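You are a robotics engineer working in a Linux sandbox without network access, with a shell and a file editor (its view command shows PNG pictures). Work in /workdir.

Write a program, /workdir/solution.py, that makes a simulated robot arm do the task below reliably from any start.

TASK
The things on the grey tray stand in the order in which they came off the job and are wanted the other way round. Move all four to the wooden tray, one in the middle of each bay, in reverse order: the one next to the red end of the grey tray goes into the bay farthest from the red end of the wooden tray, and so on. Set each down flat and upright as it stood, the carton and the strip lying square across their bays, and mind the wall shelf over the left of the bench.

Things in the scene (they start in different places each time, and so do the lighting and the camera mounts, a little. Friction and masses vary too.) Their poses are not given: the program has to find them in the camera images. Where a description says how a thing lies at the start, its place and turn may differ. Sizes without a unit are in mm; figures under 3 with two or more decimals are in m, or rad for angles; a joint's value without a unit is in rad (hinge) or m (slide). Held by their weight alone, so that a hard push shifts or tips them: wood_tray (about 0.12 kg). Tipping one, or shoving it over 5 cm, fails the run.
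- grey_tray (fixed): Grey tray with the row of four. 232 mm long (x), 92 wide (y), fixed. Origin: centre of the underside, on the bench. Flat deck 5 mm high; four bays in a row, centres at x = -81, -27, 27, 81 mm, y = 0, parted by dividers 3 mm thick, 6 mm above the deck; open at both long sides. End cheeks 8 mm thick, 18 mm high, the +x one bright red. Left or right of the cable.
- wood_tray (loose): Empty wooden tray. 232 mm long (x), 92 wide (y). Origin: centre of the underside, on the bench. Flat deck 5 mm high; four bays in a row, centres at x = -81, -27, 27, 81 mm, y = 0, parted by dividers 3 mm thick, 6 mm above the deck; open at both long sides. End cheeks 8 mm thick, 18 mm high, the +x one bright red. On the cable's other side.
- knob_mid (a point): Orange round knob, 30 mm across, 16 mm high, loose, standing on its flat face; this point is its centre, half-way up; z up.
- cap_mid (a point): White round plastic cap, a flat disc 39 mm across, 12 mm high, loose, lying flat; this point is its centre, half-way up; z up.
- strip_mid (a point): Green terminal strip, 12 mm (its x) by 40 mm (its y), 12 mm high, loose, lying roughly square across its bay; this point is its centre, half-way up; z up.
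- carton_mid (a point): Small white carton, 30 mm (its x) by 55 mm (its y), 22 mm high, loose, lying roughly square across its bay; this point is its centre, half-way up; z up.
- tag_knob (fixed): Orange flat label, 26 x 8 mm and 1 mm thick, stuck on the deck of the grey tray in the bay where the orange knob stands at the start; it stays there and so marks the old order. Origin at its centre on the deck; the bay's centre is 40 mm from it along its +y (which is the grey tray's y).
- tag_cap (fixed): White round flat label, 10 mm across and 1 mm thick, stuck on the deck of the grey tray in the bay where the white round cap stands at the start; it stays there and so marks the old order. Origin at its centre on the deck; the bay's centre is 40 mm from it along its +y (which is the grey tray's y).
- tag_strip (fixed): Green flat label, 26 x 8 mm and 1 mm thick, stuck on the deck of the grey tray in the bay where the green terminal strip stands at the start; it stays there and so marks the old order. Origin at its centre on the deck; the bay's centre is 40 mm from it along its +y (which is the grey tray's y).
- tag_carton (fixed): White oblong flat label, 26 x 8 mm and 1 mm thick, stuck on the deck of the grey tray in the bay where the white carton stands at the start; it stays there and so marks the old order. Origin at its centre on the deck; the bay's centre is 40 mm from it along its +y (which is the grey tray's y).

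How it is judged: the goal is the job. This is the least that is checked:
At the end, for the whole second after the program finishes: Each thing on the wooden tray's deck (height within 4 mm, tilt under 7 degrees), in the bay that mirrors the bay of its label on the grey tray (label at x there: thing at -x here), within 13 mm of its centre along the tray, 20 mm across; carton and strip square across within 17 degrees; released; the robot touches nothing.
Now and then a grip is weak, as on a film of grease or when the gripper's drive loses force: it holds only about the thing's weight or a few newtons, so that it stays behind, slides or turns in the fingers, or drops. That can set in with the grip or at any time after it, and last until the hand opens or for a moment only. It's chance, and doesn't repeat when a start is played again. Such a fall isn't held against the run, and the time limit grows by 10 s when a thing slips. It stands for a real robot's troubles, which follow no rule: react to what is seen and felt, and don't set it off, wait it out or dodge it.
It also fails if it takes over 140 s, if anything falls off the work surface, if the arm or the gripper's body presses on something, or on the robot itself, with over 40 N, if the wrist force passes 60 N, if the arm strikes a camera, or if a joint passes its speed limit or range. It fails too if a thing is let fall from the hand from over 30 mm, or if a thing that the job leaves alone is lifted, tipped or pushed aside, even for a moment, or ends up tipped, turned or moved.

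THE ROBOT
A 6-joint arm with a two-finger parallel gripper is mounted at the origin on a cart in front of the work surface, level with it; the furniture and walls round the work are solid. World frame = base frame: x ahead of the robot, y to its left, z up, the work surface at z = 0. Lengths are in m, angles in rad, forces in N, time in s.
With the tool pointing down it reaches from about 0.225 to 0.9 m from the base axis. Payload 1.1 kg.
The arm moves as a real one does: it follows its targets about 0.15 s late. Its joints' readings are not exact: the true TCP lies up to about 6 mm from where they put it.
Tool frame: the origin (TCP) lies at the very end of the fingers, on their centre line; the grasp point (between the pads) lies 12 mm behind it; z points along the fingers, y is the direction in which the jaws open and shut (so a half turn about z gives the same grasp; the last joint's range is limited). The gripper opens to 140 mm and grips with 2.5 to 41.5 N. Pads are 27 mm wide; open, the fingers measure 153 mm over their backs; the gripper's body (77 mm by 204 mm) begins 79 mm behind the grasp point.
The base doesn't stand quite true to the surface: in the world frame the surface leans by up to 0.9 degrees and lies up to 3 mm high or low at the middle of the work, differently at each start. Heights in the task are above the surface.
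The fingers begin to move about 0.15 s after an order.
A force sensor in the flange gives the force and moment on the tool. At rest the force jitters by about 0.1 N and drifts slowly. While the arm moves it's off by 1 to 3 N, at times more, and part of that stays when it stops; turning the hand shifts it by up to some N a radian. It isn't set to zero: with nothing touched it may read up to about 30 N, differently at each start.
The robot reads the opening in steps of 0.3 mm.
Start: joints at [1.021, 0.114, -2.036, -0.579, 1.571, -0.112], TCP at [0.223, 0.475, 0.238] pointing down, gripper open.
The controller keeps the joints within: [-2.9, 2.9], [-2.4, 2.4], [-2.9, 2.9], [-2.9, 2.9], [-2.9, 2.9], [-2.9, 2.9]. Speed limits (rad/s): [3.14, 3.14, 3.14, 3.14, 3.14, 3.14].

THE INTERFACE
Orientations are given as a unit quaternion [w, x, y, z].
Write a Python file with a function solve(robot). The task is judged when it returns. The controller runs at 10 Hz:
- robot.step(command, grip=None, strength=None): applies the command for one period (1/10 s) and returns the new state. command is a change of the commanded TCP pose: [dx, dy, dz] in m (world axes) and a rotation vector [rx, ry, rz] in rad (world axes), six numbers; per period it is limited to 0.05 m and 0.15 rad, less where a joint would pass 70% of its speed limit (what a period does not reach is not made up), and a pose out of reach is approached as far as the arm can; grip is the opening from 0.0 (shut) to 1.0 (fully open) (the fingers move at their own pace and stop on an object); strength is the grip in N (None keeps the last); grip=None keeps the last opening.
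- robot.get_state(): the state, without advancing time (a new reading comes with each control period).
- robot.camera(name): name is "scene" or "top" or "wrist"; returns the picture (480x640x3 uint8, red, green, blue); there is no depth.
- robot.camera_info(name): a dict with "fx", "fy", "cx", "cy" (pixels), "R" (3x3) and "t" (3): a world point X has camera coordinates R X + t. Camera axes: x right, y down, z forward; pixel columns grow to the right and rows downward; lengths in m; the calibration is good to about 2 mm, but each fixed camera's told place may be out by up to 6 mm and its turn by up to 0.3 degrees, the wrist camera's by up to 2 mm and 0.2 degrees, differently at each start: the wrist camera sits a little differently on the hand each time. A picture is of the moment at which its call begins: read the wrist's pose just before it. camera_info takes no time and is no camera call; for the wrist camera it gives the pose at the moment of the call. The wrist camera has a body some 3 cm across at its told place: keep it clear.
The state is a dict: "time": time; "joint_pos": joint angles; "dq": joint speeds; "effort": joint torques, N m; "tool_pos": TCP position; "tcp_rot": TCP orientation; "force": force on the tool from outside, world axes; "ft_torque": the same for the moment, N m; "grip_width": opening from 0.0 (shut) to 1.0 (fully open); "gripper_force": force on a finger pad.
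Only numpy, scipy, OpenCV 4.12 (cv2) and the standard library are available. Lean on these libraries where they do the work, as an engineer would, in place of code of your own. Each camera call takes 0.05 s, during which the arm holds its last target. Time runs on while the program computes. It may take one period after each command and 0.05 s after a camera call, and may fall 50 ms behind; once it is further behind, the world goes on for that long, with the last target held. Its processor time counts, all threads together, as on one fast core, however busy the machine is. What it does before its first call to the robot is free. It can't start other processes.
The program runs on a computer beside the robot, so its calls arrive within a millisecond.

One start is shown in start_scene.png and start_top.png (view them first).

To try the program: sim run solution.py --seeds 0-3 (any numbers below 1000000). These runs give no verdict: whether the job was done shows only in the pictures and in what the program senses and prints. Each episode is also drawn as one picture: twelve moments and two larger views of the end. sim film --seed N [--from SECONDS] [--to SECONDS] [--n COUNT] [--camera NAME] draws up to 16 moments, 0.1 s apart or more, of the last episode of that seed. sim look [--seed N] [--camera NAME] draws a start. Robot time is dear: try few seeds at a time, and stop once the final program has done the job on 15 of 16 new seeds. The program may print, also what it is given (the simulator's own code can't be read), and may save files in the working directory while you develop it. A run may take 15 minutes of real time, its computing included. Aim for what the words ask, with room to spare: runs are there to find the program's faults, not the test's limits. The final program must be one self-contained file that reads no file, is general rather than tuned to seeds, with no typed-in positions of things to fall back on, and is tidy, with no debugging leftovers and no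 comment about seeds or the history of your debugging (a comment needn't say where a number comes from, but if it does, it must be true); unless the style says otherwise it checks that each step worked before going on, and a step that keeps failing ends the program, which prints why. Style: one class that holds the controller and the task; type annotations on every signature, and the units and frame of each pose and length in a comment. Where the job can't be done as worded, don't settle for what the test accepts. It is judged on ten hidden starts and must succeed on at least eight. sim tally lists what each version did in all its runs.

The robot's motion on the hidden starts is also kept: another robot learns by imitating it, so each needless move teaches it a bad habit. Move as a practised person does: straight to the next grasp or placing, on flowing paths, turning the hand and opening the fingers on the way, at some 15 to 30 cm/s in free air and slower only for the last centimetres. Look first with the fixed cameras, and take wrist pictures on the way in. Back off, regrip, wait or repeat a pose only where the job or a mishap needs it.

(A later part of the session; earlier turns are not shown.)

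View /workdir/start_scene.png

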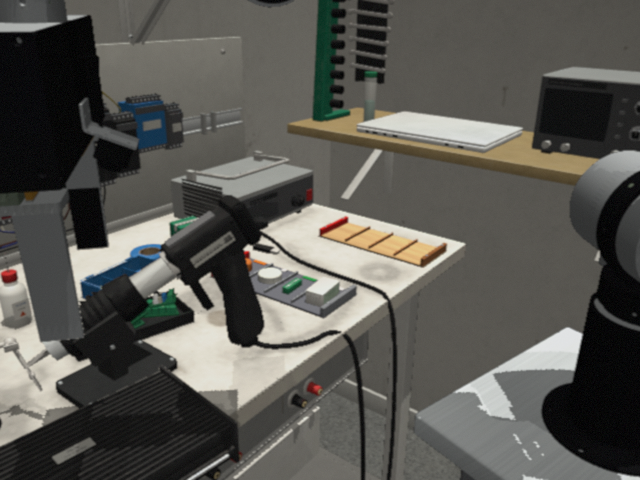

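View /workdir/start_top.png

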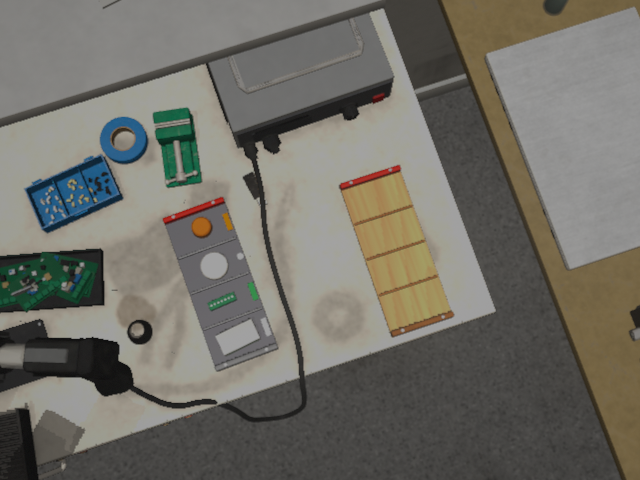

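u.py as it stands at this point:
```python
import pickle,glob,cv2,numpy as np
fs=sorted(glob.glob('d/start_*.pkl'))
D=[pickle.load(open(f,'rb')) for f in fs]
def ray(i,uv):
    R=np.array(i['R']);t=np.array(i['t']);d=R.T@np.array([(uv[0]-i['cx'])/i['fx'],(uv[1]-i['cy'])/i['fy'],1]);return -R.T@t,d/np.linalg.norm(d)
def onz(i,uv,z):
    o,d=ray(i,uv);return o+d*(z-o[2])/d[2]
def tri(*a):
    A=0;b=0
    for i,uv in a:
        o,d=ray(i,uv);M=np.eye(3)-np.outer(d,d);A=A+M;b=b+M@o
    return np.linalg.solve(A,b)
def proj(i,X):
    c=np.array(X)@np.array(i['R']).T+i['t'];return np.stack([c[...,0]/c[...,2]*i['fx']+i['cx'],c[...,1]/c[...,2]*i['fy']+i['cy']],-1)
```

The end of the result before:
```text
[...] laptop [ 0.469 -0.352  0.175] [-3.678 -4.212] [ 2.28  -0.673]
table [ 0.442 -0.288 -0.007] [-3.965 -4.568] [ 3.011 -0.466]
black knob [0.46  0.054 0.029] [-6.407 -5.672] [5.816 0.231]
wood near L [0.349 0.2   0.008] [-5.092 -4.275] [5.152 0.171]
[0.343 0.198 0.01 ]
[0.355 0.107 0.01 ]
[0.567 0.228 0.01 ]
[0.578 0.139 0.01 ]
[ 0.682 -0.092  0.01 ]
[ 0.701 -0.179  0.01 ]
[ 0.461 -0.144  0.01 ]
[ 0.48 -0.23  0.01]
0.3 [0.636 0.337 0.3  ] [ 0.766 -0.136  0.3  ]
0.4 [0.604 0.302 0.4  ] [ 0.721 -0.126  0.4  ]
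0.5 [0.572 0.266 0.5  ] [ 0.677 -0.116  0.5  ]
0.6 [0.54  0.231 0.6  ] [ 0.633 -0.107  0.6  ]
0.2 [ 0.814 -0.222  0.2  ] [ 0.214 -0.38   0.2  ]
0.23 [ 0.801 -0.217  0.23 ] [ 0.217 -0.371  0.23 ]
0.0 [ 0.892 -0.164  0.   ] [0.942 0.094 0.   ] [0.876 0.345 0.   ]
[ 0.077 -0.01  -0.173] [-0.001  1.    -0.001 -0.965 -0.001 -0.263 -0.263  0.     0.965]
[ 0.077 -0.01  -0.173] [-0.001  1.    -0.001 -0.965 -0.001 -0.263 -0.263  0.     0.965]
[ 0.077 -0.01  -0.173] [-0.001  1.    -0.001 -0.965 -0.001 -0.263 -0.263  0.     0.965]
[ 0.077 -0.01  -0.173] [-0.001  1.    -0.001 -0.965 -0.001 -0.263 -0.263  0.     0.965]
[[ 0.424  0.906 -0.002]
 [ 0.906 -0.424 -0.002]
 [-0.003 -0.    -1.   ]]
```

```bash
cd /workdir; cat > explore.py <<'E'
import numpy as np, pickle
from scipy.spatial.transform import Rotation as Ro
def ori(yaw,tilt=0,roll=0):
    return Ro.from_euler('z',yaw,degrees=True)*Ro.from_euler('y',-tilt,degrees=True)*Ro.from_euler('x',180+roll,degrees=True)
def solve(robot):
    s=robot.get_state(); p=s['tool_pos'].copy(); R=Ro.from_quat(np.roll(s['tcp_rot'],-1))
    log=[];pics=[]
    def go(q,Q,v=0.25,grip=None,hold=3):
        nonlocal p,R
        q=np.array(q);rv=(Q*R.inv()).as_rotvec()
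        n=int(max(np.linalg.norm(q-p)/v,np.linalg.norm(rv)/0.7,0.3)*10)+1
        u=np.linspace(0,1,n+1);u=3*u*u-2*u**3
        p0=p
        for a,b in zip(np.diff(u),u[1:]):
            s=robot.step(np.r_[(q-p0)*a,rv*a],grip);log.append((p0+(q-p0)*b,s))
        p,R=q,Q
        for _ in range(hold): log.append((p,robot.step(np.zeros(6))))
    def snap():
        d={'s':robot.get_state()}
        for c in ['wrist','scene','top']:
            i=robot.camera_info(c);d[c]=(i,robot.camera(c))
        pics.append(d);print(np.round(d['s']['tool_pos'],4),np.round(d['s']['joint_pos'],3),np.round(d['s']['force'],1))
    go([.33,.33,.27],ori(30));snap()
    go([.38,.2,.27],ori(10));snap()
    go([.36,.05,.27],ori(10,10,15));snap()
    go([.5,0,.3],ori(10,65));snap()
    go([.5,-.1,.2],ori(10,25),grip=.5);snap()
    go([.52,-.16,.12],ori(14));snap()
    go([.56,-.12,.06],ori(14),grip=0.3);snap()
    go([.48,.03,.12],ori(10),grip=0.);snap()
    go([.47,.13,.12],ori(-80),grip=0.3);snap()
    pickle.dump((log,pics),open('d/explore.pkl','wb'))
E
sim run explore.py --seeds 3; python3 -c "
from u import *
log,P=pickle.load(open('d/explore.pkl','rb'))
for c in ['wrist','scene','top']:
    a=[p[c][1][:,:,::-1] for p in P]
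    cv2.imwrite(f'pics/e_{c}.png',np.vstack([np.hstack(a[k:k+3]) for k in (0,3,6)]))
"
```

View /workdir/pics/e_wrist.png

View /workdir/pics/e_scene.png

View /workdir/pics/e_top.png

```text
seed 3: ran (14.25 s)
  peaks (forces smoothed over 0.04 s; joint_speed as a share of its limit): {'wrist_N': 1.26, 'joint_speed': 0.7}
  printed:
    [0.3301 0.331  0.2709] [ 0.661 -0.061 -2.119 -0.489  1.57   0.136] [ 3.8 -1.2 -0. ]
    [0.3803 0.2011 0.2711] [ 0.35  -0.153 -2.198 -0.476  1.57   0.174] [ 3.3 -1.7 -0. ]
    [0.3605 0.051  0.2712] [-0.222 -0.398 -2.417 -0.508  1.879 -0.409] [ 3.5 -2.   0. ]
    [0.4982 0.0016 0.3006] [-0.323  0.413 -2.627 -2.537  2.019 -0.23 ] [ 2.8 -1.9  1.7]
    [ 0.4985 -0.0983  0.2009] [-0.42   0.147 -2.416 -1.35   1.807 -0.549] [ 3.4 -2.1  1.2]
    [ 0.5183 -0.159   0.1208] [-0.405  0.358 -2.119 -0.895  1.567 -0.645] [ 3.6 -1.7  0.2]
    [ 0.5583 -0.1189  0.061 ] [-0.311  0.532 -2.07  -1.018  1.567 -0.554] [ 3.4 -1.5  0.2]
    [0.4791 0.0309 0.1205] [-0.058  0.254 -2.284 -0.955  1.571 -0.231] [ 3.7 -1.9  0.1]
    [0.4683 0.1312 0.1205] [ 0.146  0.263 -2.279 -0.974  1.583  1.544] [ 1.1 -4.  -0.1]
seed 3 drawn, picture: /workdir/pics/film_13_3.png
1 run
```

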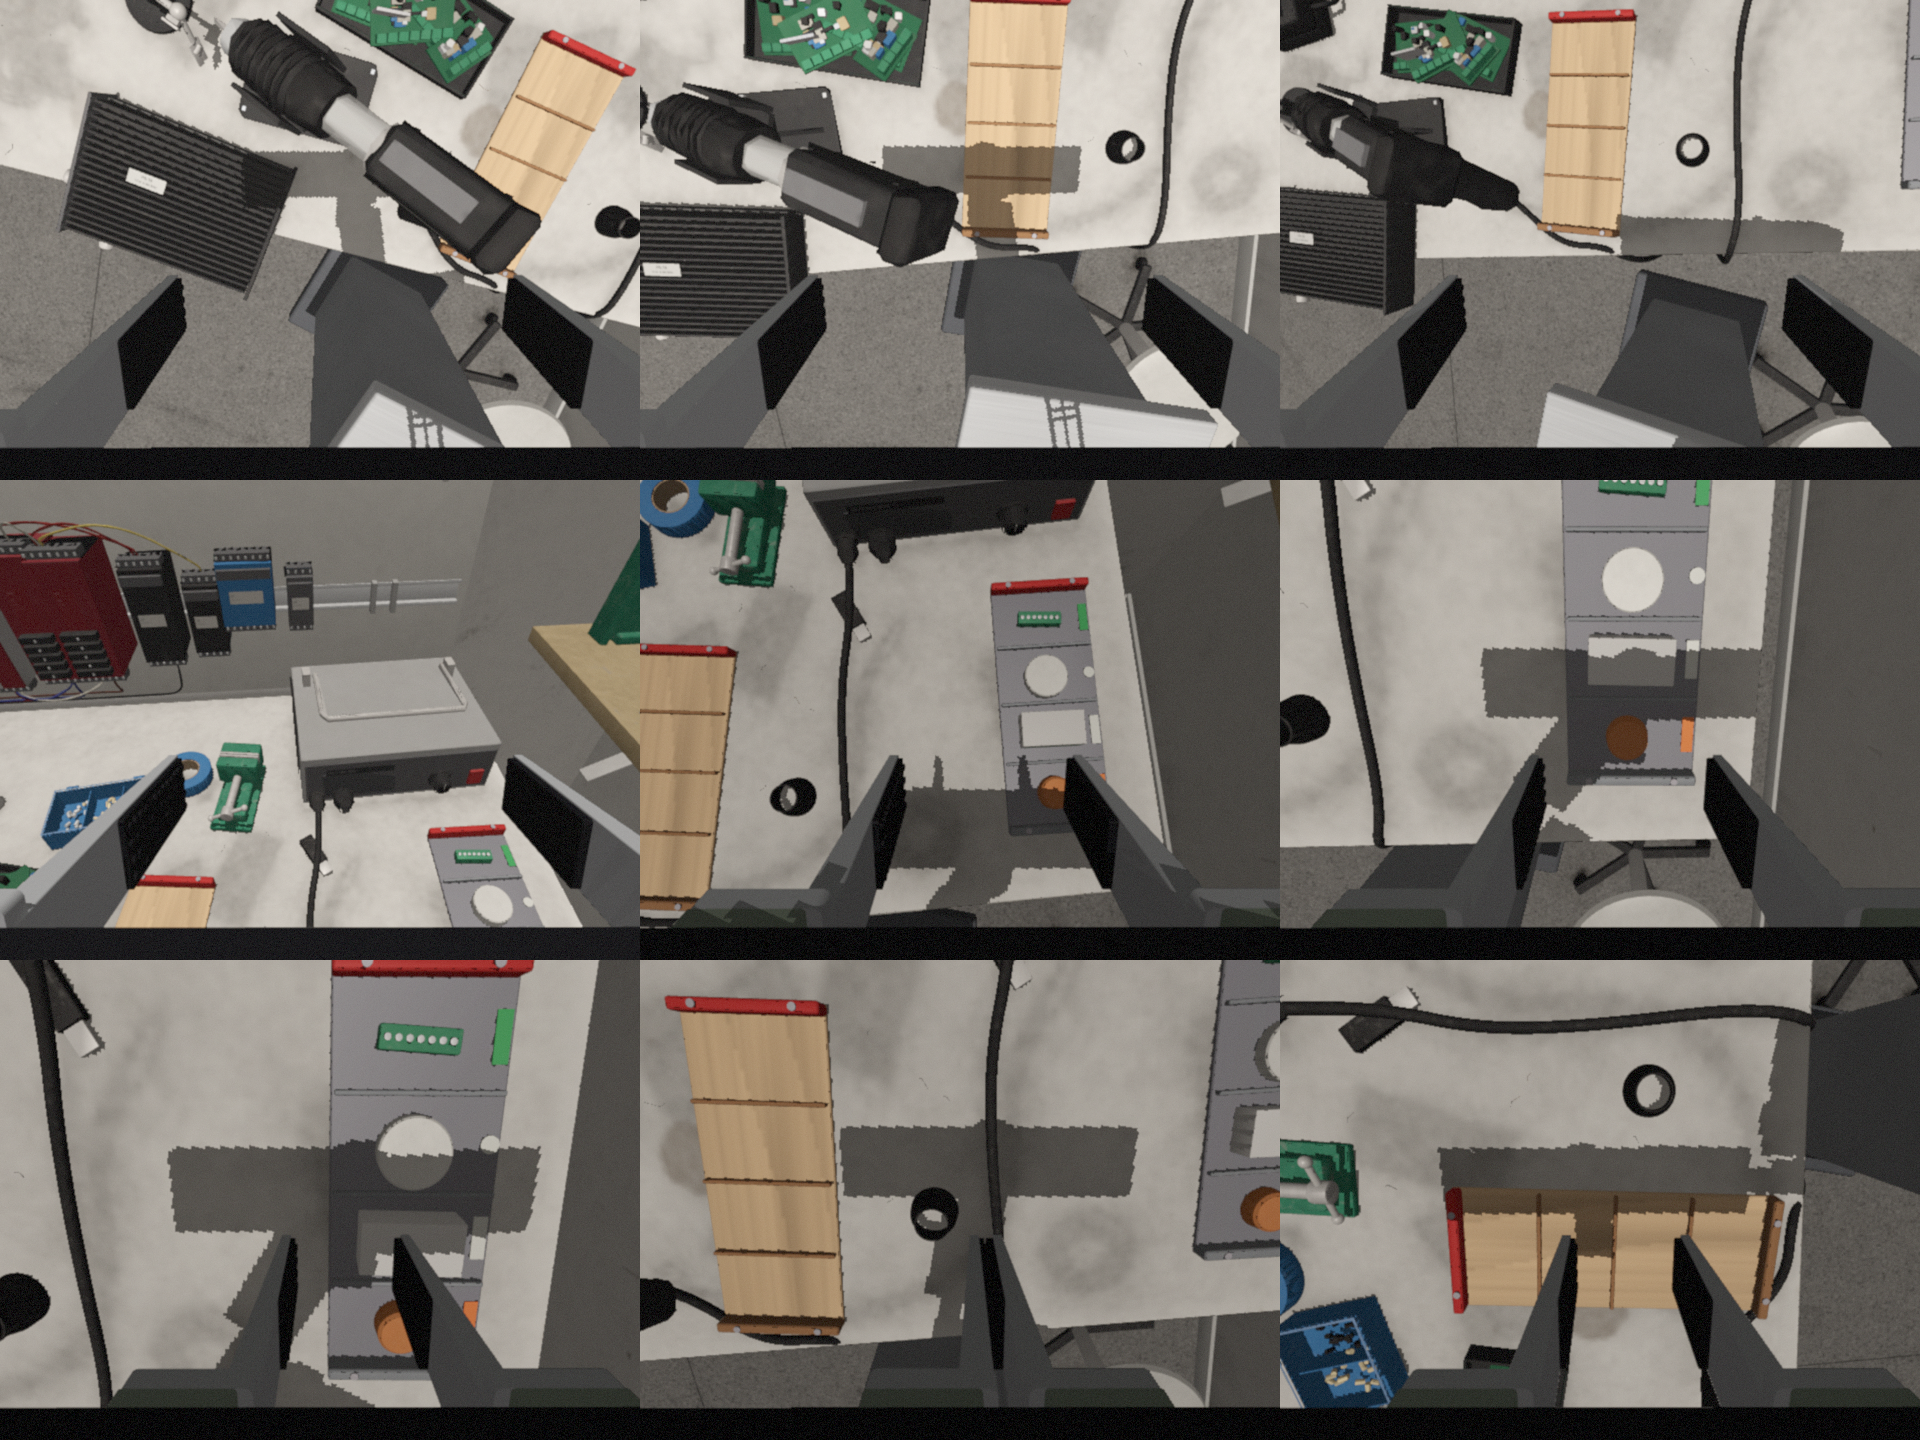

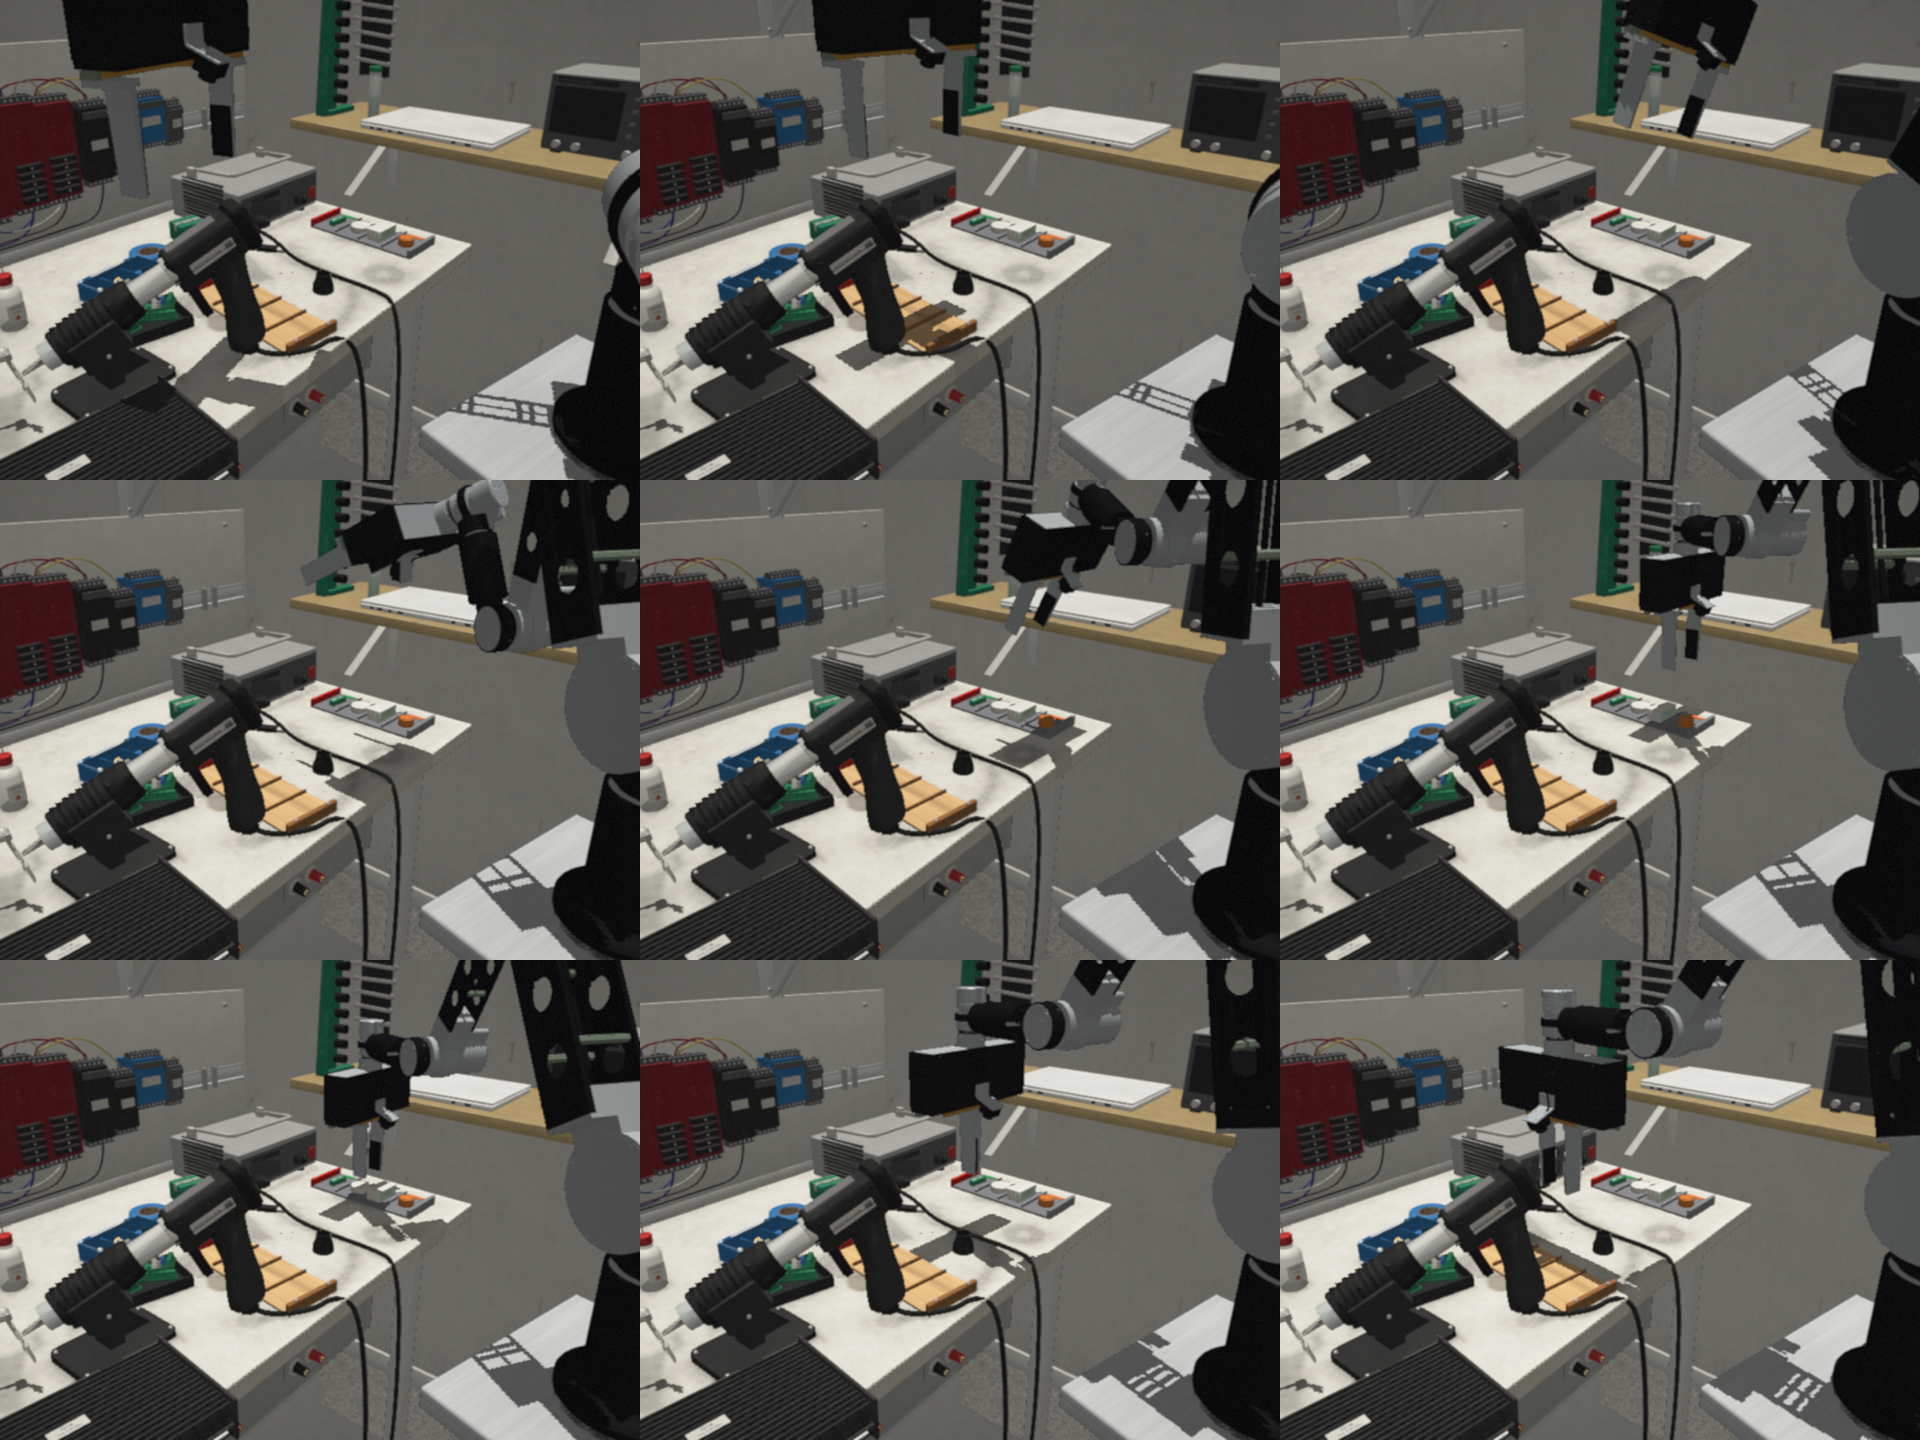

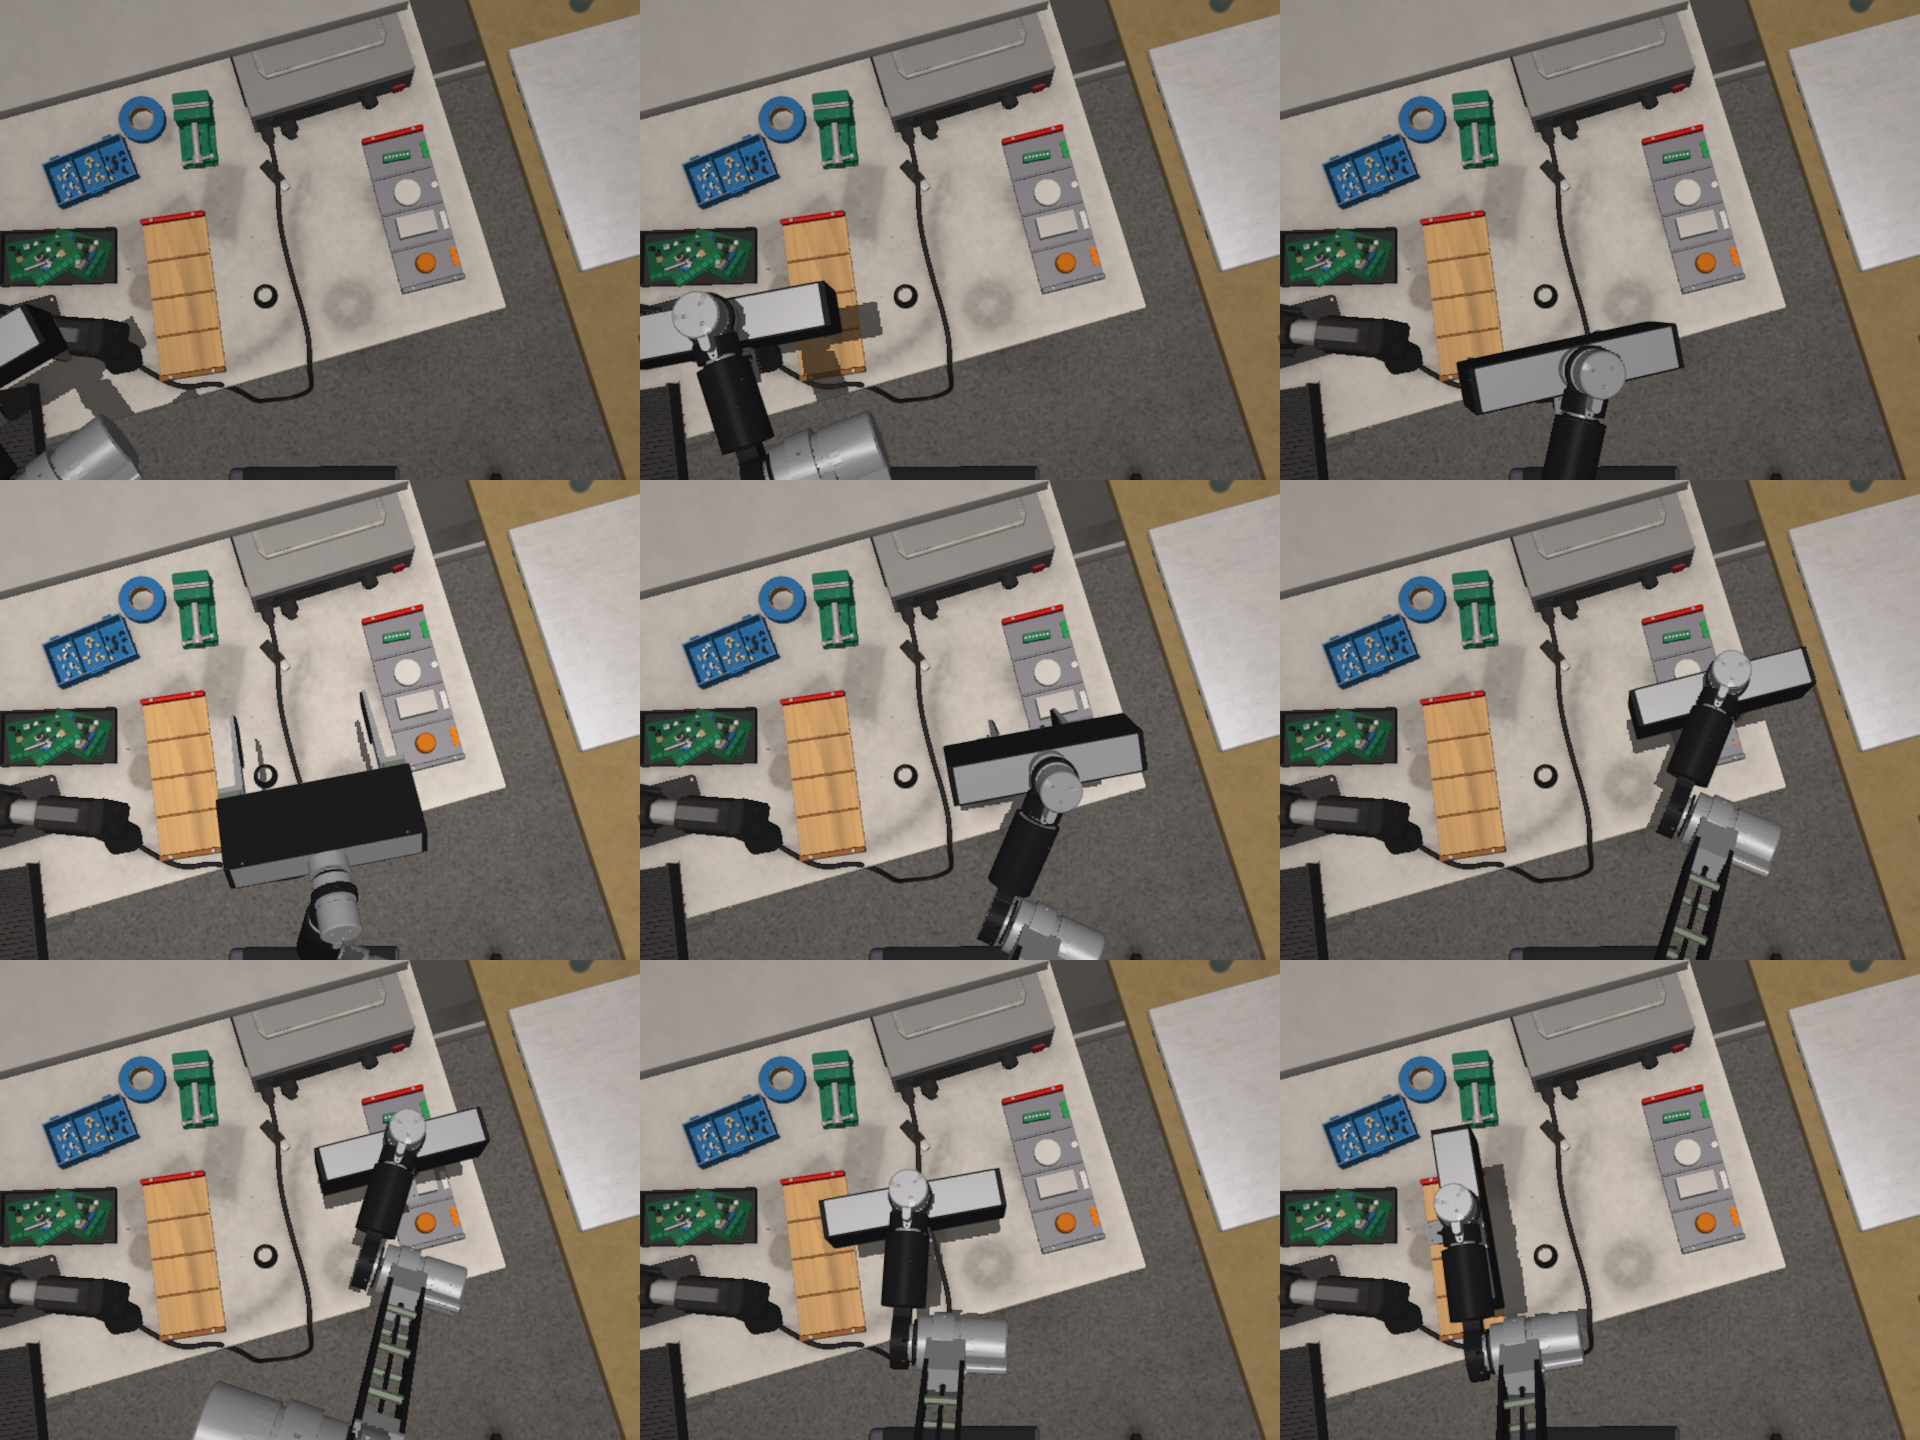

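```bash
cd /workdir; cat > kin.py <<'E'
from u import *
from scipy.spatial.transform import Rotation as Ro
from scipy.optimize import least_squares
np.set_printoptions(precision=4,suppress=True,linewidth=150)
log,P=pickle.load(open('d/explore.pkl','rb'))
Q=np.array([s['joint_pos'] for _,s in log]);X=np.array([s['tool_pos'] for _,s in log]);RR=Ro.from_quat(np.roll([s['tcp_rot'] for _,s in log],-1,1))
Z=RR.as_matrix()[:,:,2]
def f(p):
    h,a,b,c,o,L,r0,e=p
    t2=Q[:,1];t3=t2-Q[:,2];t4=t3+Q[:,3]
    r=r0+a*np.sin(t2)+b*np.sin(t3)+c*np.sin(t4)+e*np.cos(t3);z=h+a*np.cos(t2)+b*np.cos(t3)+c*np.cos(t4)-e*np.sin(t3)
    return (np.c_[r*np.cos(Q[:,0])-o*np.sin(Q[:,0]),r*np.sin(Q[:,0])+o*np.cos(Q[:,0]),z]+L*Z-X).ravel()
r=least_squares(f,[.2,.4,.4,.1,.05,.2,0,0]);print(r.x,np.abs(r.fun).max())
for k in range(0,50): print(k,log[k][0],log[k][1]['tool_pos']-log[k][0],log[k][1]['force'],log[k][1]['time'])
print([round(s['grip_width'],3) for _,s in log[55:]])
# carve
g=np.stack(np.meshgrid(np.arange(.3,.5,.003),np.arange(.15,.36,.003),np.arange(0.02,.26,.003),indexing='ij'),-1).reshape(-1,3)
ok=np.ones(len(g),bool)
for i,im in [P[0]['wrist'],P[1]['wrist'],P[2]['wrist'],P[5]['scene'],P[5]['top']]:
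    m=cv2.dilate((im.max(2)<140 if i['fx']<500 else im.max(2)<100).astype('u1'),np.ones((5,5),'u1'))
    uv=np.round(proj(i,g)).astype(int);ins=(uv[:,0]>=0)&(uv[:,0]<640)&(uv[:,1]>=0)&(uv[:,1]<480)
    ok[ins]&=m[uv[ins,1],uv[ins,0]]>0
G=g[ok];np.save('d/gun.npy',G)
for z in np.arange(.02,.24,.012):
    a=G[abs(G[:,2]-z)<.002]
    if len(a):
        b=a[a[:,1]<.27]
        if len(b): print(round(z,3),'ymin',a[:,1].min().round(3),'x@ymin',a[a[:,1]<a[:,1].min()+.004,0].mean().round(3),'x range (y<.27)',b[:,0].min().round(3),b[:,0].max().round(3))
print(tri((P[3]['wrist'][0],(531,628-480)),(P[3]['scene'][0],(291,599-480))))
print(tri((P[3]['wrist'][0],(499,741-480)),(P[3]['scene'][0],(316,168)),(P[3]['top'][0],(414,68))))
print(tri((P[3]['wrist'][0],(301,760-480)),(P[3]['top'][0],(254,118))))
E
python3 kin.py
```

```text
[ 0.2455  0.4367  0.3802  0.1538  0.0587  0.233   0.     -0.    ] 6.935813035013894e-11
0 [0.2258 0.4699 0.2385] [-0.0034  0.0048 -0.001 ] [2.7649 0.1705 0.1296] 0.1
1 [0.2358 0.4565 0.2415] [-0.0102  0.0149 -0.0028] [2.5466 0.6282 1.2835] 0.2
2 [0.2501 0.4373 0.2458] [-0.0167  0.0236 -0.0047] [ 1.9895  1.2036 -1.0851] 0.3
3 [0.2671 0.4144 0.251 ] [-0.0211  0.0299 -0.0057] [ 2.6381  0.5437 -0.1134] 0.4
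4 [0.285  0.3904 0.2564] [-0.0232  0.0331 -0.0061] [ 2.168  -1.5036  0.545 ] 0.5
5 [0.302  0.3675 0.2615] [-0.023   0.0331 -0.0058] [2.9632 0.5543 0.7874] 0.6
6 [0.3164 0.3483 0.2659] [-0.0203  0.0296 -0.0048] [ 4.04   -0.2929  0.512 ] 0.7
7 [0.3263 0.335  0.2689] [-0.0153  0.0227 -0.0032] [ 3.6796 -0.7718 -0.8856] 0.8
8 [0.33 0.33 0.27] [-0.0079  0.0125 -0.0009] [ 4.3284 -0.6653 -0.3282] 0.9
9 [0.33 0.33 0.27] [-0.0019  0.0041  0.0009] [ 4.0048 -1.3758  0.0343] 1.0
10 [0.33 0.33 0.27] [-0.0001  0.0015  0.0011] [ 3.8025 -1.199   0.1915] 1.1
11 [0.33 0.33 0.27] [0.0001 0.001  0.0009] [ 3.7906 -1.1729 -0.0138] 1.2
12 [0.3337 0.3204 0.27  ] [-0.0032  0.0096  0.0009] [ 3.7796 -0.6158  0.2492] 1.45
13 [0.343  0.2963 0.27  ] [-0.0094  0.0261  0.0007] [ 3.4573 -0.8909 -0.0844] 1.55
14 [0.355 0.265 0.27 ] [-0.014   0.0388  0.0008] [ 2.4093 -0.2009  0.577 ] 1.65
15 [0.367  0.2337 0.27  ] [-0.0154  0.0432  0.001 ] [ 4.2029 -1.8075  1.1003] 1.75
16 [0.3763 0.2096 0.27  ] [-0.0131  0.0377  0.0013] [ 3.7076 -3.2485  0.4698] 1.85
17 [0.38 0.2  0.27] [-0.0073  0.022   0.0014] [ 4.6274 -4.3522  0.3181] 1.95
18 [0.38 0.2  0.27] [-0.0018  0.007   0.0014] [ 3.3463 -2.738   0.0418] 2.05
19 [0.38 0.2  0.27] [-0.      0.002   0.0013] [ 3.4067 -2.2683  0.2977] 2.15
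20 [0.38 0.2  0.27] [0.0003 0.0011 0.0011] [ 3.3428 -1.7466 -0.0407] 2.25
21 [0.3789 0.1917 0.27  ] [0.001  0.0086 0.0008] [ 3.5349 -1.5058 -0.0287] 2.5
22 [0.376  0.1703 0.27  ] [0.0031 0.0236 0.0005] [ 4.1512 -0.2214 -0.5181] 2.6
23 [0.3721 0.141  0.27  ] [0.005  0.0362 0.0005] [ 4.4313 -0.3698 -1.101 ] 2.7
24 [0.3679 0.109  0.27  ] [0.0059 0.0426 0.0006] [ 3.997  -1.9229 -0.2129] 2.8
25 [0.364  0.0797 0.27  ] [0.0058 0.042  0.0008] [ 2.9935 -1.6778 -0.973 ] 2.9
26 [0.3611 0.0583 0.27  ] [0.0051 0.0341 0.0013] [ 3.1113 -2.5731 -0.1935] 3.0
27 [0.36 0.05 0.27] [0.003  0.019  0.0013] [ 2.0205 -3.4445 -0.0474] 3.1
28 [0.36 0.05 0.27] [0.0012 0.0056 0.0014] [ 3.5228 -2.9601  0.1589] 3.2
29 [0.36 0.05 0.27] [0.0007 0.0014 0.0014] [ 3.6674 -2.3877  0.161 ] 3.3
30 [0.36 0.05 0.27] [0.0005 0.001  0.0012] [ 3.523  -2.0342  0.0125] 3.4
31 [0.3618 0.0494 0.2704] [-0.0015  0.0018  0.0006] [ 3.4869 -2.1202  0.1887] 3.65
32 [0.3668 0.0476 0.2715] [-0.0048  0.003  -0.0001] [ 3.431  -1.3128  0.3976] 3.75
33 [0.3746 0.0448 0.2731] [-0.0083  0.0042 -0.0007] [ 3.0522 -2.0338  0.2104] 3.85
34 [0.3846 0.0412 0.2753] [-0.0115  0.0053 -0.001 ] [ 3.7185 -1.5556  0.739 ] 3.95
35 [0.3963 0.037  0.2778] [-0.0139  0.0063 -0.0015] [ 3.037  -2.2922  1.132 ] 4.05
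36 [0.4093 0.0324 0.2806] [-0.0157  0.0069 -0.0019] [ 3.8633 -2.1429  0.2232] 4.15
37 [0.423  0.0275 0.2835] [-0.0167  0.0073 -0.0021] [ 3.5946 -2.3665  1.0288] 4.25
38 [0.437  0.0225 0.2865] [-0.0171  0.0075 -0.0021] [ 2.9764 -2.8694  0.7887] 4.35
39 [0.4507 0.0176 0.2894] [-0.0172  0.0075 -0.0022] [ 2.3594 -2.0588  2.114 ] 4.45
40 [0.4637 0.013  0.2922] [-0.0171  0.0074 -0.0022] [ 2.9264 -1.1893  1.7378] 4.55
41 [0.4754 0.0088 0.2947] [-0.0163  0.007  -0.0021] [ 2.7239 -1.7808  1.8578] 4.65
42 [0.4854 0.0052 0.2969] [-0.0146  0.0063 -0.0022] [ 3.3468 -2.1634  1.8494] 4.75
43 [0.4932 0.0024 0.2985] [-0.0128  0.0056 -0.0031] [ 2.3434 -1.3823  0.5613] 4.85
44 [0.4982 0.0006 0.2996] [-0.0097  0.0044 -0.003 ] [ 1.5748 -1.985   1.4536] 4.95
45 [0.5 0.  0.3] [-0.0058  0.003  -0.0026] [ 2.9485 -2.4632  1.3424] 5.05
46 [0.5 0.  0.3] [-0.0029  0.002  -0.002 ] [ 2.6852 -2.1675  1.615 ] 5.15
47 [0.5 0.  0.3] [-0.002   0.0017 -0.0008] [ 2.4782 -2.1809  1.6468] 5.25
48 [0.5 0.  0.3] [-0.0018  0.0016  0.0006] [ 2.7667 -1.8863  1.7229] 5.35
49 [ 0.5    -0.0028  0.2972] [-0.0015  0.004   0.0035] [ 2.413  -1.985   1.9645] 5.6
[0.501, 0.501, 0.501, 0.501, 0.501, 0.501, 0.501, 0.501, 0.501, 0.501, 0.501, 0.501, 0.501, 0.501, 0.501, 0.501, 0.501, 0.501, 0.465, 0.34, 0.304, 0.3, 0.3, 0.3, 0.3, 0.267, 0.13, 0.02, 0.002, 0.002, 0.002, 0.002, 0.002, 0.002, 0.002, 0.002, 0.037, 0.172, 0.28, 0.298, 0.3, 0.3, 0.3, 0.3, 0.3, 0.3, 0.3, 0.3, 0.3, 0.3, 0.3, 0.3, 0.3, 0.3, 0.3, 0.3, 0.3, 0.3, 0.3, 0.3, 0.3]
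0.02 ymin 0.15 x@ymin 0.319 x range (y<.27) 0.3 0.393
0.032 ymin 0.15 x@ymin 0.317 x range (y<.27) 0.3 0.396
0.044 ymin 0.15 x@ymin 0.314 x range (y<.27) 0.3 0.396
0.056 ymin 0.159 x@ymin 0.301 x range (y<.27) 0.3 0.399
0.068 ymin 0.15 x@ymin 0.347 x range (y<.27) 0.345 0.399
0.08 ymin 0.15 x@ymin 0.338 x range (y<.27) 0.303 0.405
0.092 ymin 0.15 x@ymin 0.333 x range (y<.27) 0.303 0.411
0.104 ymin 0.15 x@ymin 0.328 x range (y<.27) 0.3 0.495
0.116 ymin 0.15 x@ymin 0.306 x range (y<.27) 0.3 0.48
0.128 ymin 0.171 x@ymin 0.308 x range (y<.27) 0.3 0.477
0.14 ymin 0.189 x@ymin 0.302 x range (y<.27) 0.3 0.474
0.152 ymin 0.198 x@ymin 0.37 x range (y<.27) 0.36 0.471
0.164 ymin 0.15 x@ymin 0.32 x range (y<.27) 0.3 0.471
0.176 ymin 0.15 x@ymin 0.32 x range (y<.27) 0.3 0.414
0.188 ymin 0.15 x@ymin 0.316 x range (y<.27) 0.3 0.498
0.2 ymin 0.153 x@ymin 0.308 x range (y<.27) 0.3 0.495
0.212 ymin 0.159 x@ymin 0.341 x range (y<.27) 0.336 0.498
0.224 ymin 0.159 x@ymin 0.34 x range (y<.27) 0.336 0.498
0.236 ymin 0.153 x@ymin 0.33 x range (y<.27) 0.33 0.498
[ 0.9089 -0.1917  0.1692]
[ 0.7652 -0.1568  0.0925]
[0.6888 0.0651 0.1042]
```

```bash
cd /workdir; python3 - <<'E'
s=open('explore.py').read()
s=s[:s.index("    go([.33,.33")]+'''
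    def probe(d,n,thr=5):
        nonlocal p
        f0=robot.get_state()['force']
        for k in range(n):
            s=robot.step(np.r_[d,0,0,0]);p=p+d;log.append((p,s))
            if np.linalg.norm(s['force']-f0)>thr:break
        print('probe end',k,n,np.round(p,4),np.round(s['tool_pos'],4),np.round(s['force']-f0,1))
        for k in range(3):
            s=robot.step(np.zeros(6));print('   ',np.round(s['tool_pos'],4),np.round(s['force']-f0,1))
    go([.33,.25,.27],ori(30),grip=.3,hold=0)
    go([.38,.06,.2],ori(7),hold=0)
    go([.385,.07,.035],ori(7));snap()
    probe(np.array([0,.002,0]),45);snap()
    go([.385,.07,.035],ori(7),hold=0)
    go([.49,.09,.06],ori(7),hold=0)
    go([.49,.17,.06],ori(7),hold=2);snap()
    go([.491,.170,.018],ori(7))
    probe(np.array([0,0,-.001]),25,3);snap()
    go([.49,.17,.035],ori(7))
    probe(np.array([-.002,0,0]),35);snap()
    pickle.dump((log,pics),open('d/explore2.pkl','wb'))
'''
open('explore2.py','w').write(s)
E
sim run explore2.py --seeds 3; python3 -c "
from u import *
log,P=pickle.load(open('d/explore2.pkl','rb'))
cv2.imwrite(f'pics/e2.png',np.vstack([np.hstack([P[k][c][1][:,:,::-1] for c in ['wrist','scene','top']]) for k in (1,3,4)]))
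"
```

View /workdir/pics/e2.png

```text
seed 3: ran (15.25 s)
  peaks (forces smoothed over 0.04 s; joint_speed as a share of its limit): {'wrist_N': 23.41, 'joint_speed': 0.47}
  printed:
    [0.3856 0.0702 0.0368] [ 0.03   0.414 -2.576 -1.423  1.57  -0.092] [ 3.6 -2.2  0.1]
    probe end 23 45 [0.385 0.118 0.035] [0.3855 0.1143 0.0362] [ -2.3 -14.4   4.1]
        [0.3853 0.1142 0.0361] [ -3.8 -21.7   6.5]
        [0.3851 0.1142 0.036 ] [ -4.1 -22.1   6.5]
        [0.3851 0.1142 0.0359] [ -4.2 -22.    6.1]
    [0.3851 0.1142 0.0359] [ 0.146  0.424 -2.549 -1.404  1.563  0.029] [ -0.3 -24.2   6.2]
    [0.49   0.1688 0.0611] [ 0.218  0.464 -2.229 -1.124  1.571  0.094] [ 4.1 -2.  -0. ]
    probe end 15 25 [0.491 0.17  0.002] [0.4917 0.1707 0.0049] [-2.8 -0.5  7.6]
        [0.4922 0.1709 0.0048] [-4.4 -0.5 11.9]
        [0.4924 0.1709 0.0048] [-4.5 -0.7 12.5]
        [0.4925 0.1709 0.0048] [-4.7 -0.6 12.3]
    [0.4925 0.1709 0.0048] [ 0.221  0.62  -2.232 -1.289  1.57   0.099] [-0.8 -2.9 12.4]
    probe end 23 35 [0.442 0.17  0.035] [0.4477 0.1703 0.0371] [10.   0.2 -2.9]
        [0.4478 0.17   0.0379] [14.1 -0.2 -4.5]
        [0.4478 0.1699 0.0382] [15.2 -0.1 -4.4]
        [0.4479 0.1699 0.0383] [15.2 -0.5 -4.4]
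    [0.4479 0.1699 0.0383] [ 0.242  0.485 -2.349 -1.276  1.567  0.128] [19.1 -2.5 -4.4]
seed 3 drawn, picture: /workdir/pics/film_14_3.png
1 run
```

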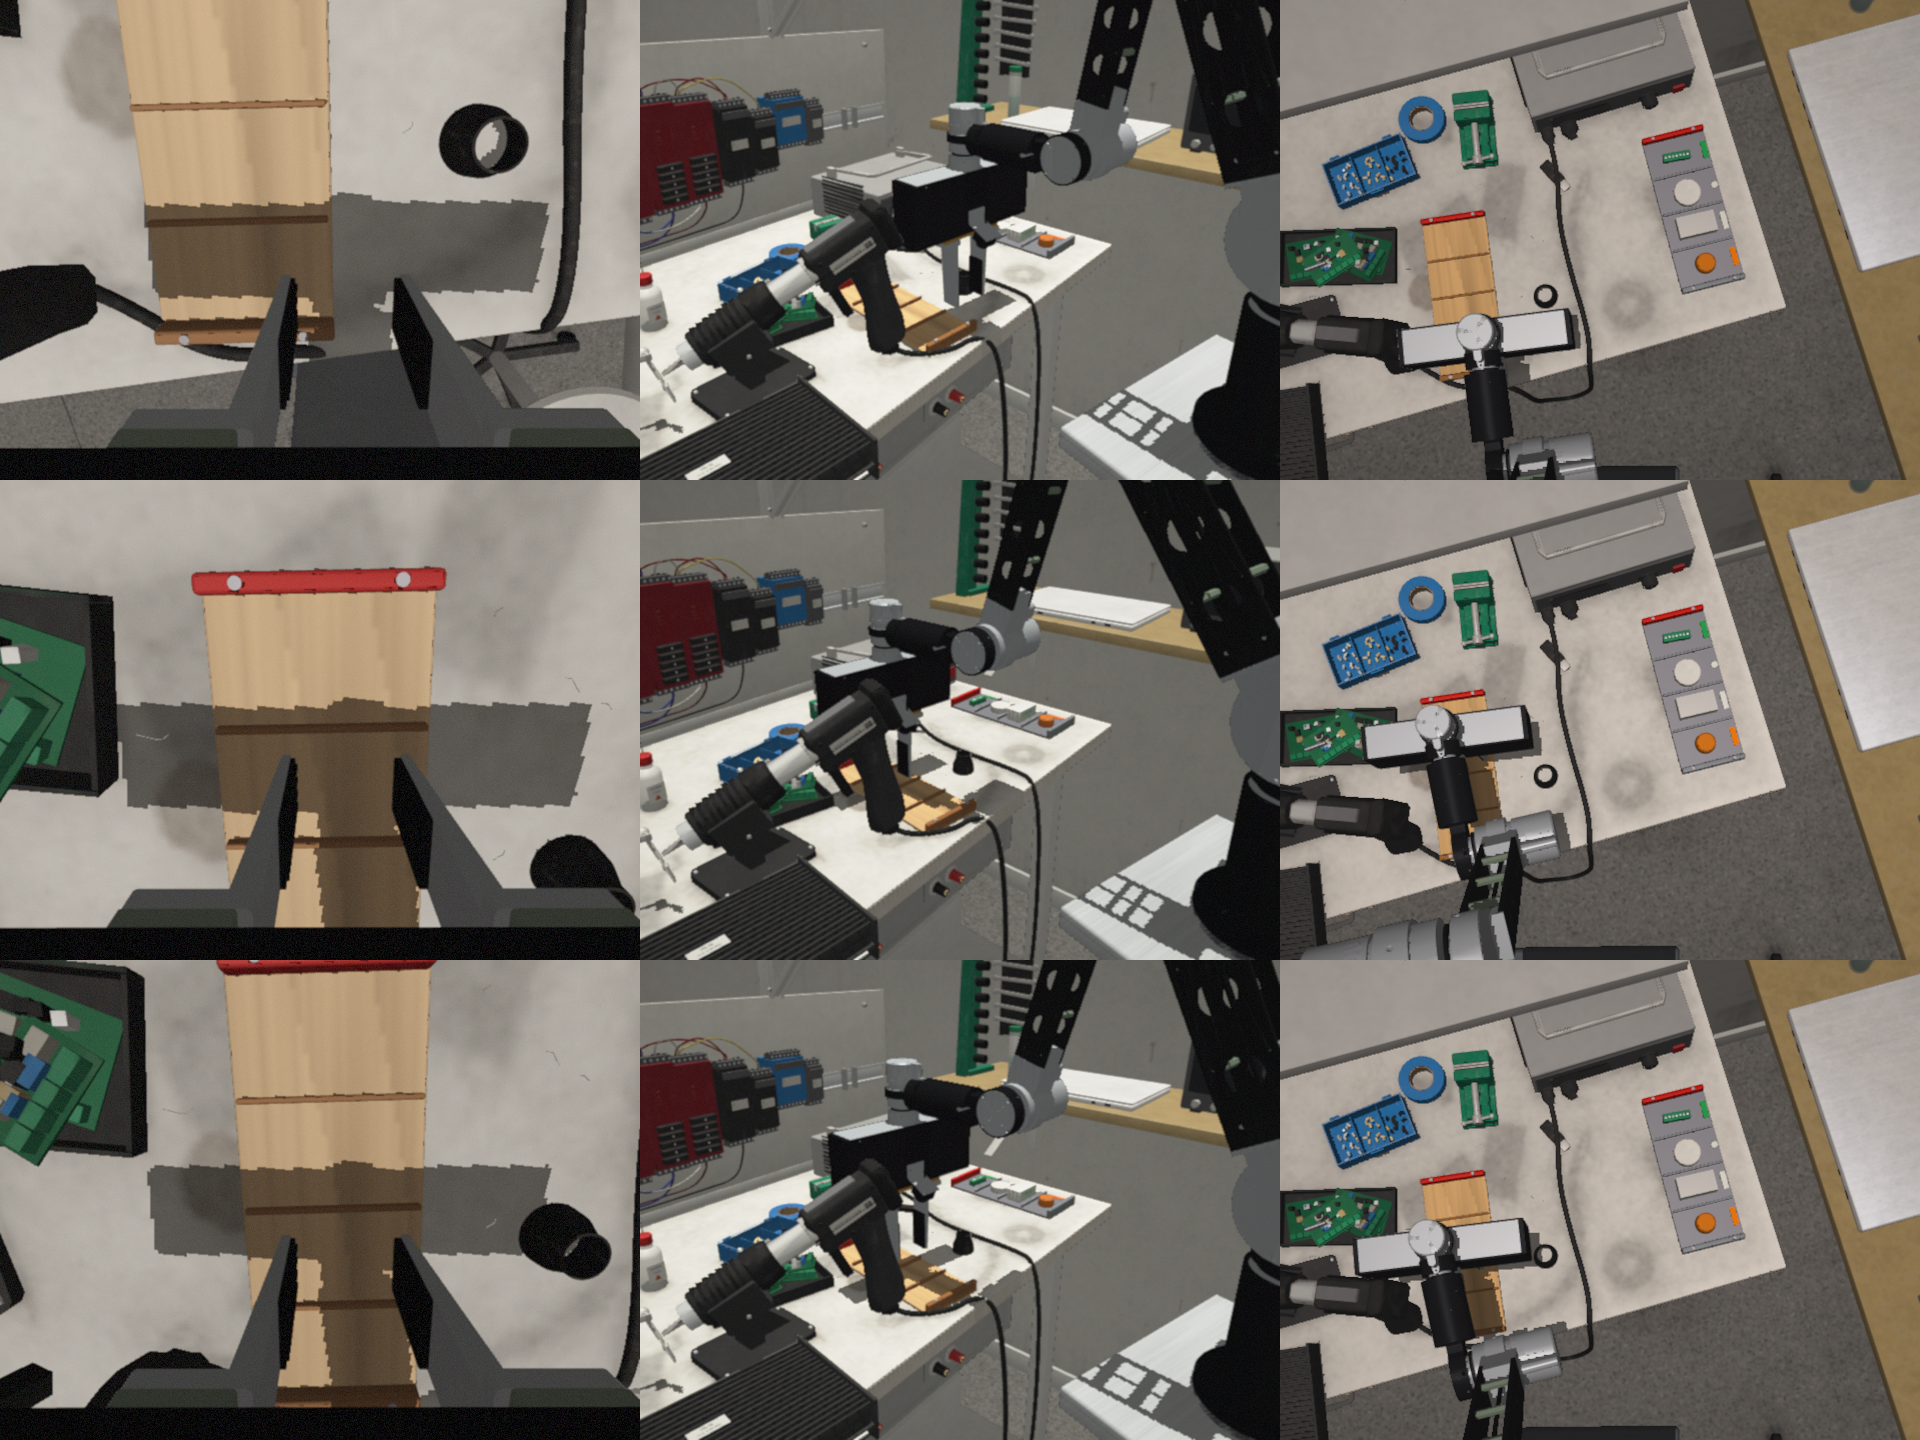

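```bash
cd /workdir; cat > gunfit.py <<'E'
from u import *
np.set_printoptions(precision=3,suppress=True,linewidth=150)
log,P=pickle.load(open('d/explore.pkl','rb'))
log2,P2=pickle.load(open('d/explore2.pkl','rb'))
V=[P[0]['wrist'],P[1]['wrist'],P[2]['wrist'],P[5]['scene'],P[5]['top'],P2[0]['wrist']]
g=np.stack(np.meshgrid(np.arange(.33,.46,.002),np.arange(.18,.40,.002),np.arange(0.02,.23,.002),indexing='ij'),-1).reshape(-1,3)
ok=np.ones(len(g),bool);Ms=[]
for k,(i,im) in enumerate(V):
    b=cv2.GaussianBlur(im,(3,3),0).max(2)
    m=(b<[85,85,85,80,70,70][k]).astype('u1')
    m=cv2.morphologyEx(m,cv2.MORPH_CLOSE,np.ones((5,5),'u1'))
    cs,_=cv2.findContours(m,cv2.RETR_CCOMP,cv2.CHAIN_APPROX_SIMPLE)
    for c in cs:
        if cv2.contourArea(c)<4000: cv2.drawContours(m,[c],-1,1,-1)
    m=cv2.dilate(m,np.ones((5,5),'u1'))
    if k==5: m[:,:]|=cv2.dilate(m,np.ones((5,5),'u1'))
    uv=np.round(proj(i,g)).astype(int);ins=(uv[:,0]>=0)&(uv[:,0]<640)&(uv[:,1]>=0)&(uv[:,1]<480)&((g@i['R'].T+i['t'])[:,2]>0)
    ok[ins]&=m[uv[ins,1],uv[ins,0]]>0
from scipy import ndimage
lab,n=ndimage.label(ok.reshape(65,110,-1));ok=(lab==np.bincount(lab.ravel())[1:].argmax()+1).ravel()
G=g[ok];np.save('d/gun.npy',G)
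ims=[]
for i,im in V:
    im=im[:,:,::-1].copy();uv=np.round(proj(i,G[(G@i['R'].T+i['t'])[:,2]>0.02])).astype(int);ins=(uv[:,0]>=0)&(uv[:,0]<640)&(uv[:,1]>=0)&(uv[:,1]<480);im[uv[ins,1],uv[ins,0],2]=140;ims.append(im)
pl=[]
for a,b in [(0,1),(1,2),(0,2)]:
    im=np.full((480,640,3),255,'u1');o=[.3,.17,0]
    for v in np.arange(0,.5,.01):
        c=(0,0,255) if round(v*100)%5==0 else (220,220,220)
        cv2.line(im,(int((v-o[a])*2000),0),(int((v-o[a])*2000),480),c);cv2.line(im,(0,int(479-(v-o[b])*2000)),(640,int(479-(v-o[b])*2000)),c)
        if round(v*100)%5==0:
            cv2.putText(im,'xyz'[a]+f'{v:.2f}',(int((v-o[a])*2000),12),0,.4,(0,0,0));cv2.putText(im,'xyz'[b]+f'{v:.2f}',(590,int(479-(v-o[b])*2000)),0,.4,(0,0,0))
    H=G[G[:,1]<.29] if (a,b)==(0,2) else G
    c=3-a-b;H=H[np.argsort(H[:,c]*(1 if c==2 else -1))]
    for p in H: cv2.circle(im,(int((p[a]-o[a])*2000),int(479-(p[b]-o[b])*2000)),2,(int((p[c]-H[:,c].min())/np.ptp(H[:,c])*220),)*3,-1)
    pl.append(im)
cv2.imwrite('pics/g.png',np.vstack([np.hstack(ims[:3]),np.hstack(ims[3:]),np.hstack(pl)]))
E
python3 gunfit.py
```

View /workdir/pics/g.png

```text
Traceback (most recent call last):
  File "/workdir/gunfit.py", line 20, in <module>
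    lab,n=ndimage.label(ok.reshape(65,110,-1));ok=(lab==np.bincount(lab.ravel())[1:].argmax()+1).ravel()
                        ~~~~~~~~~~^^^^^^^^^^^
ValueError: cannot reshape array of size 764790 into shape (65,110,newaxis)
```

```text
The path /workdir/pics/g.png does not exist. Please provide a valid path.
```

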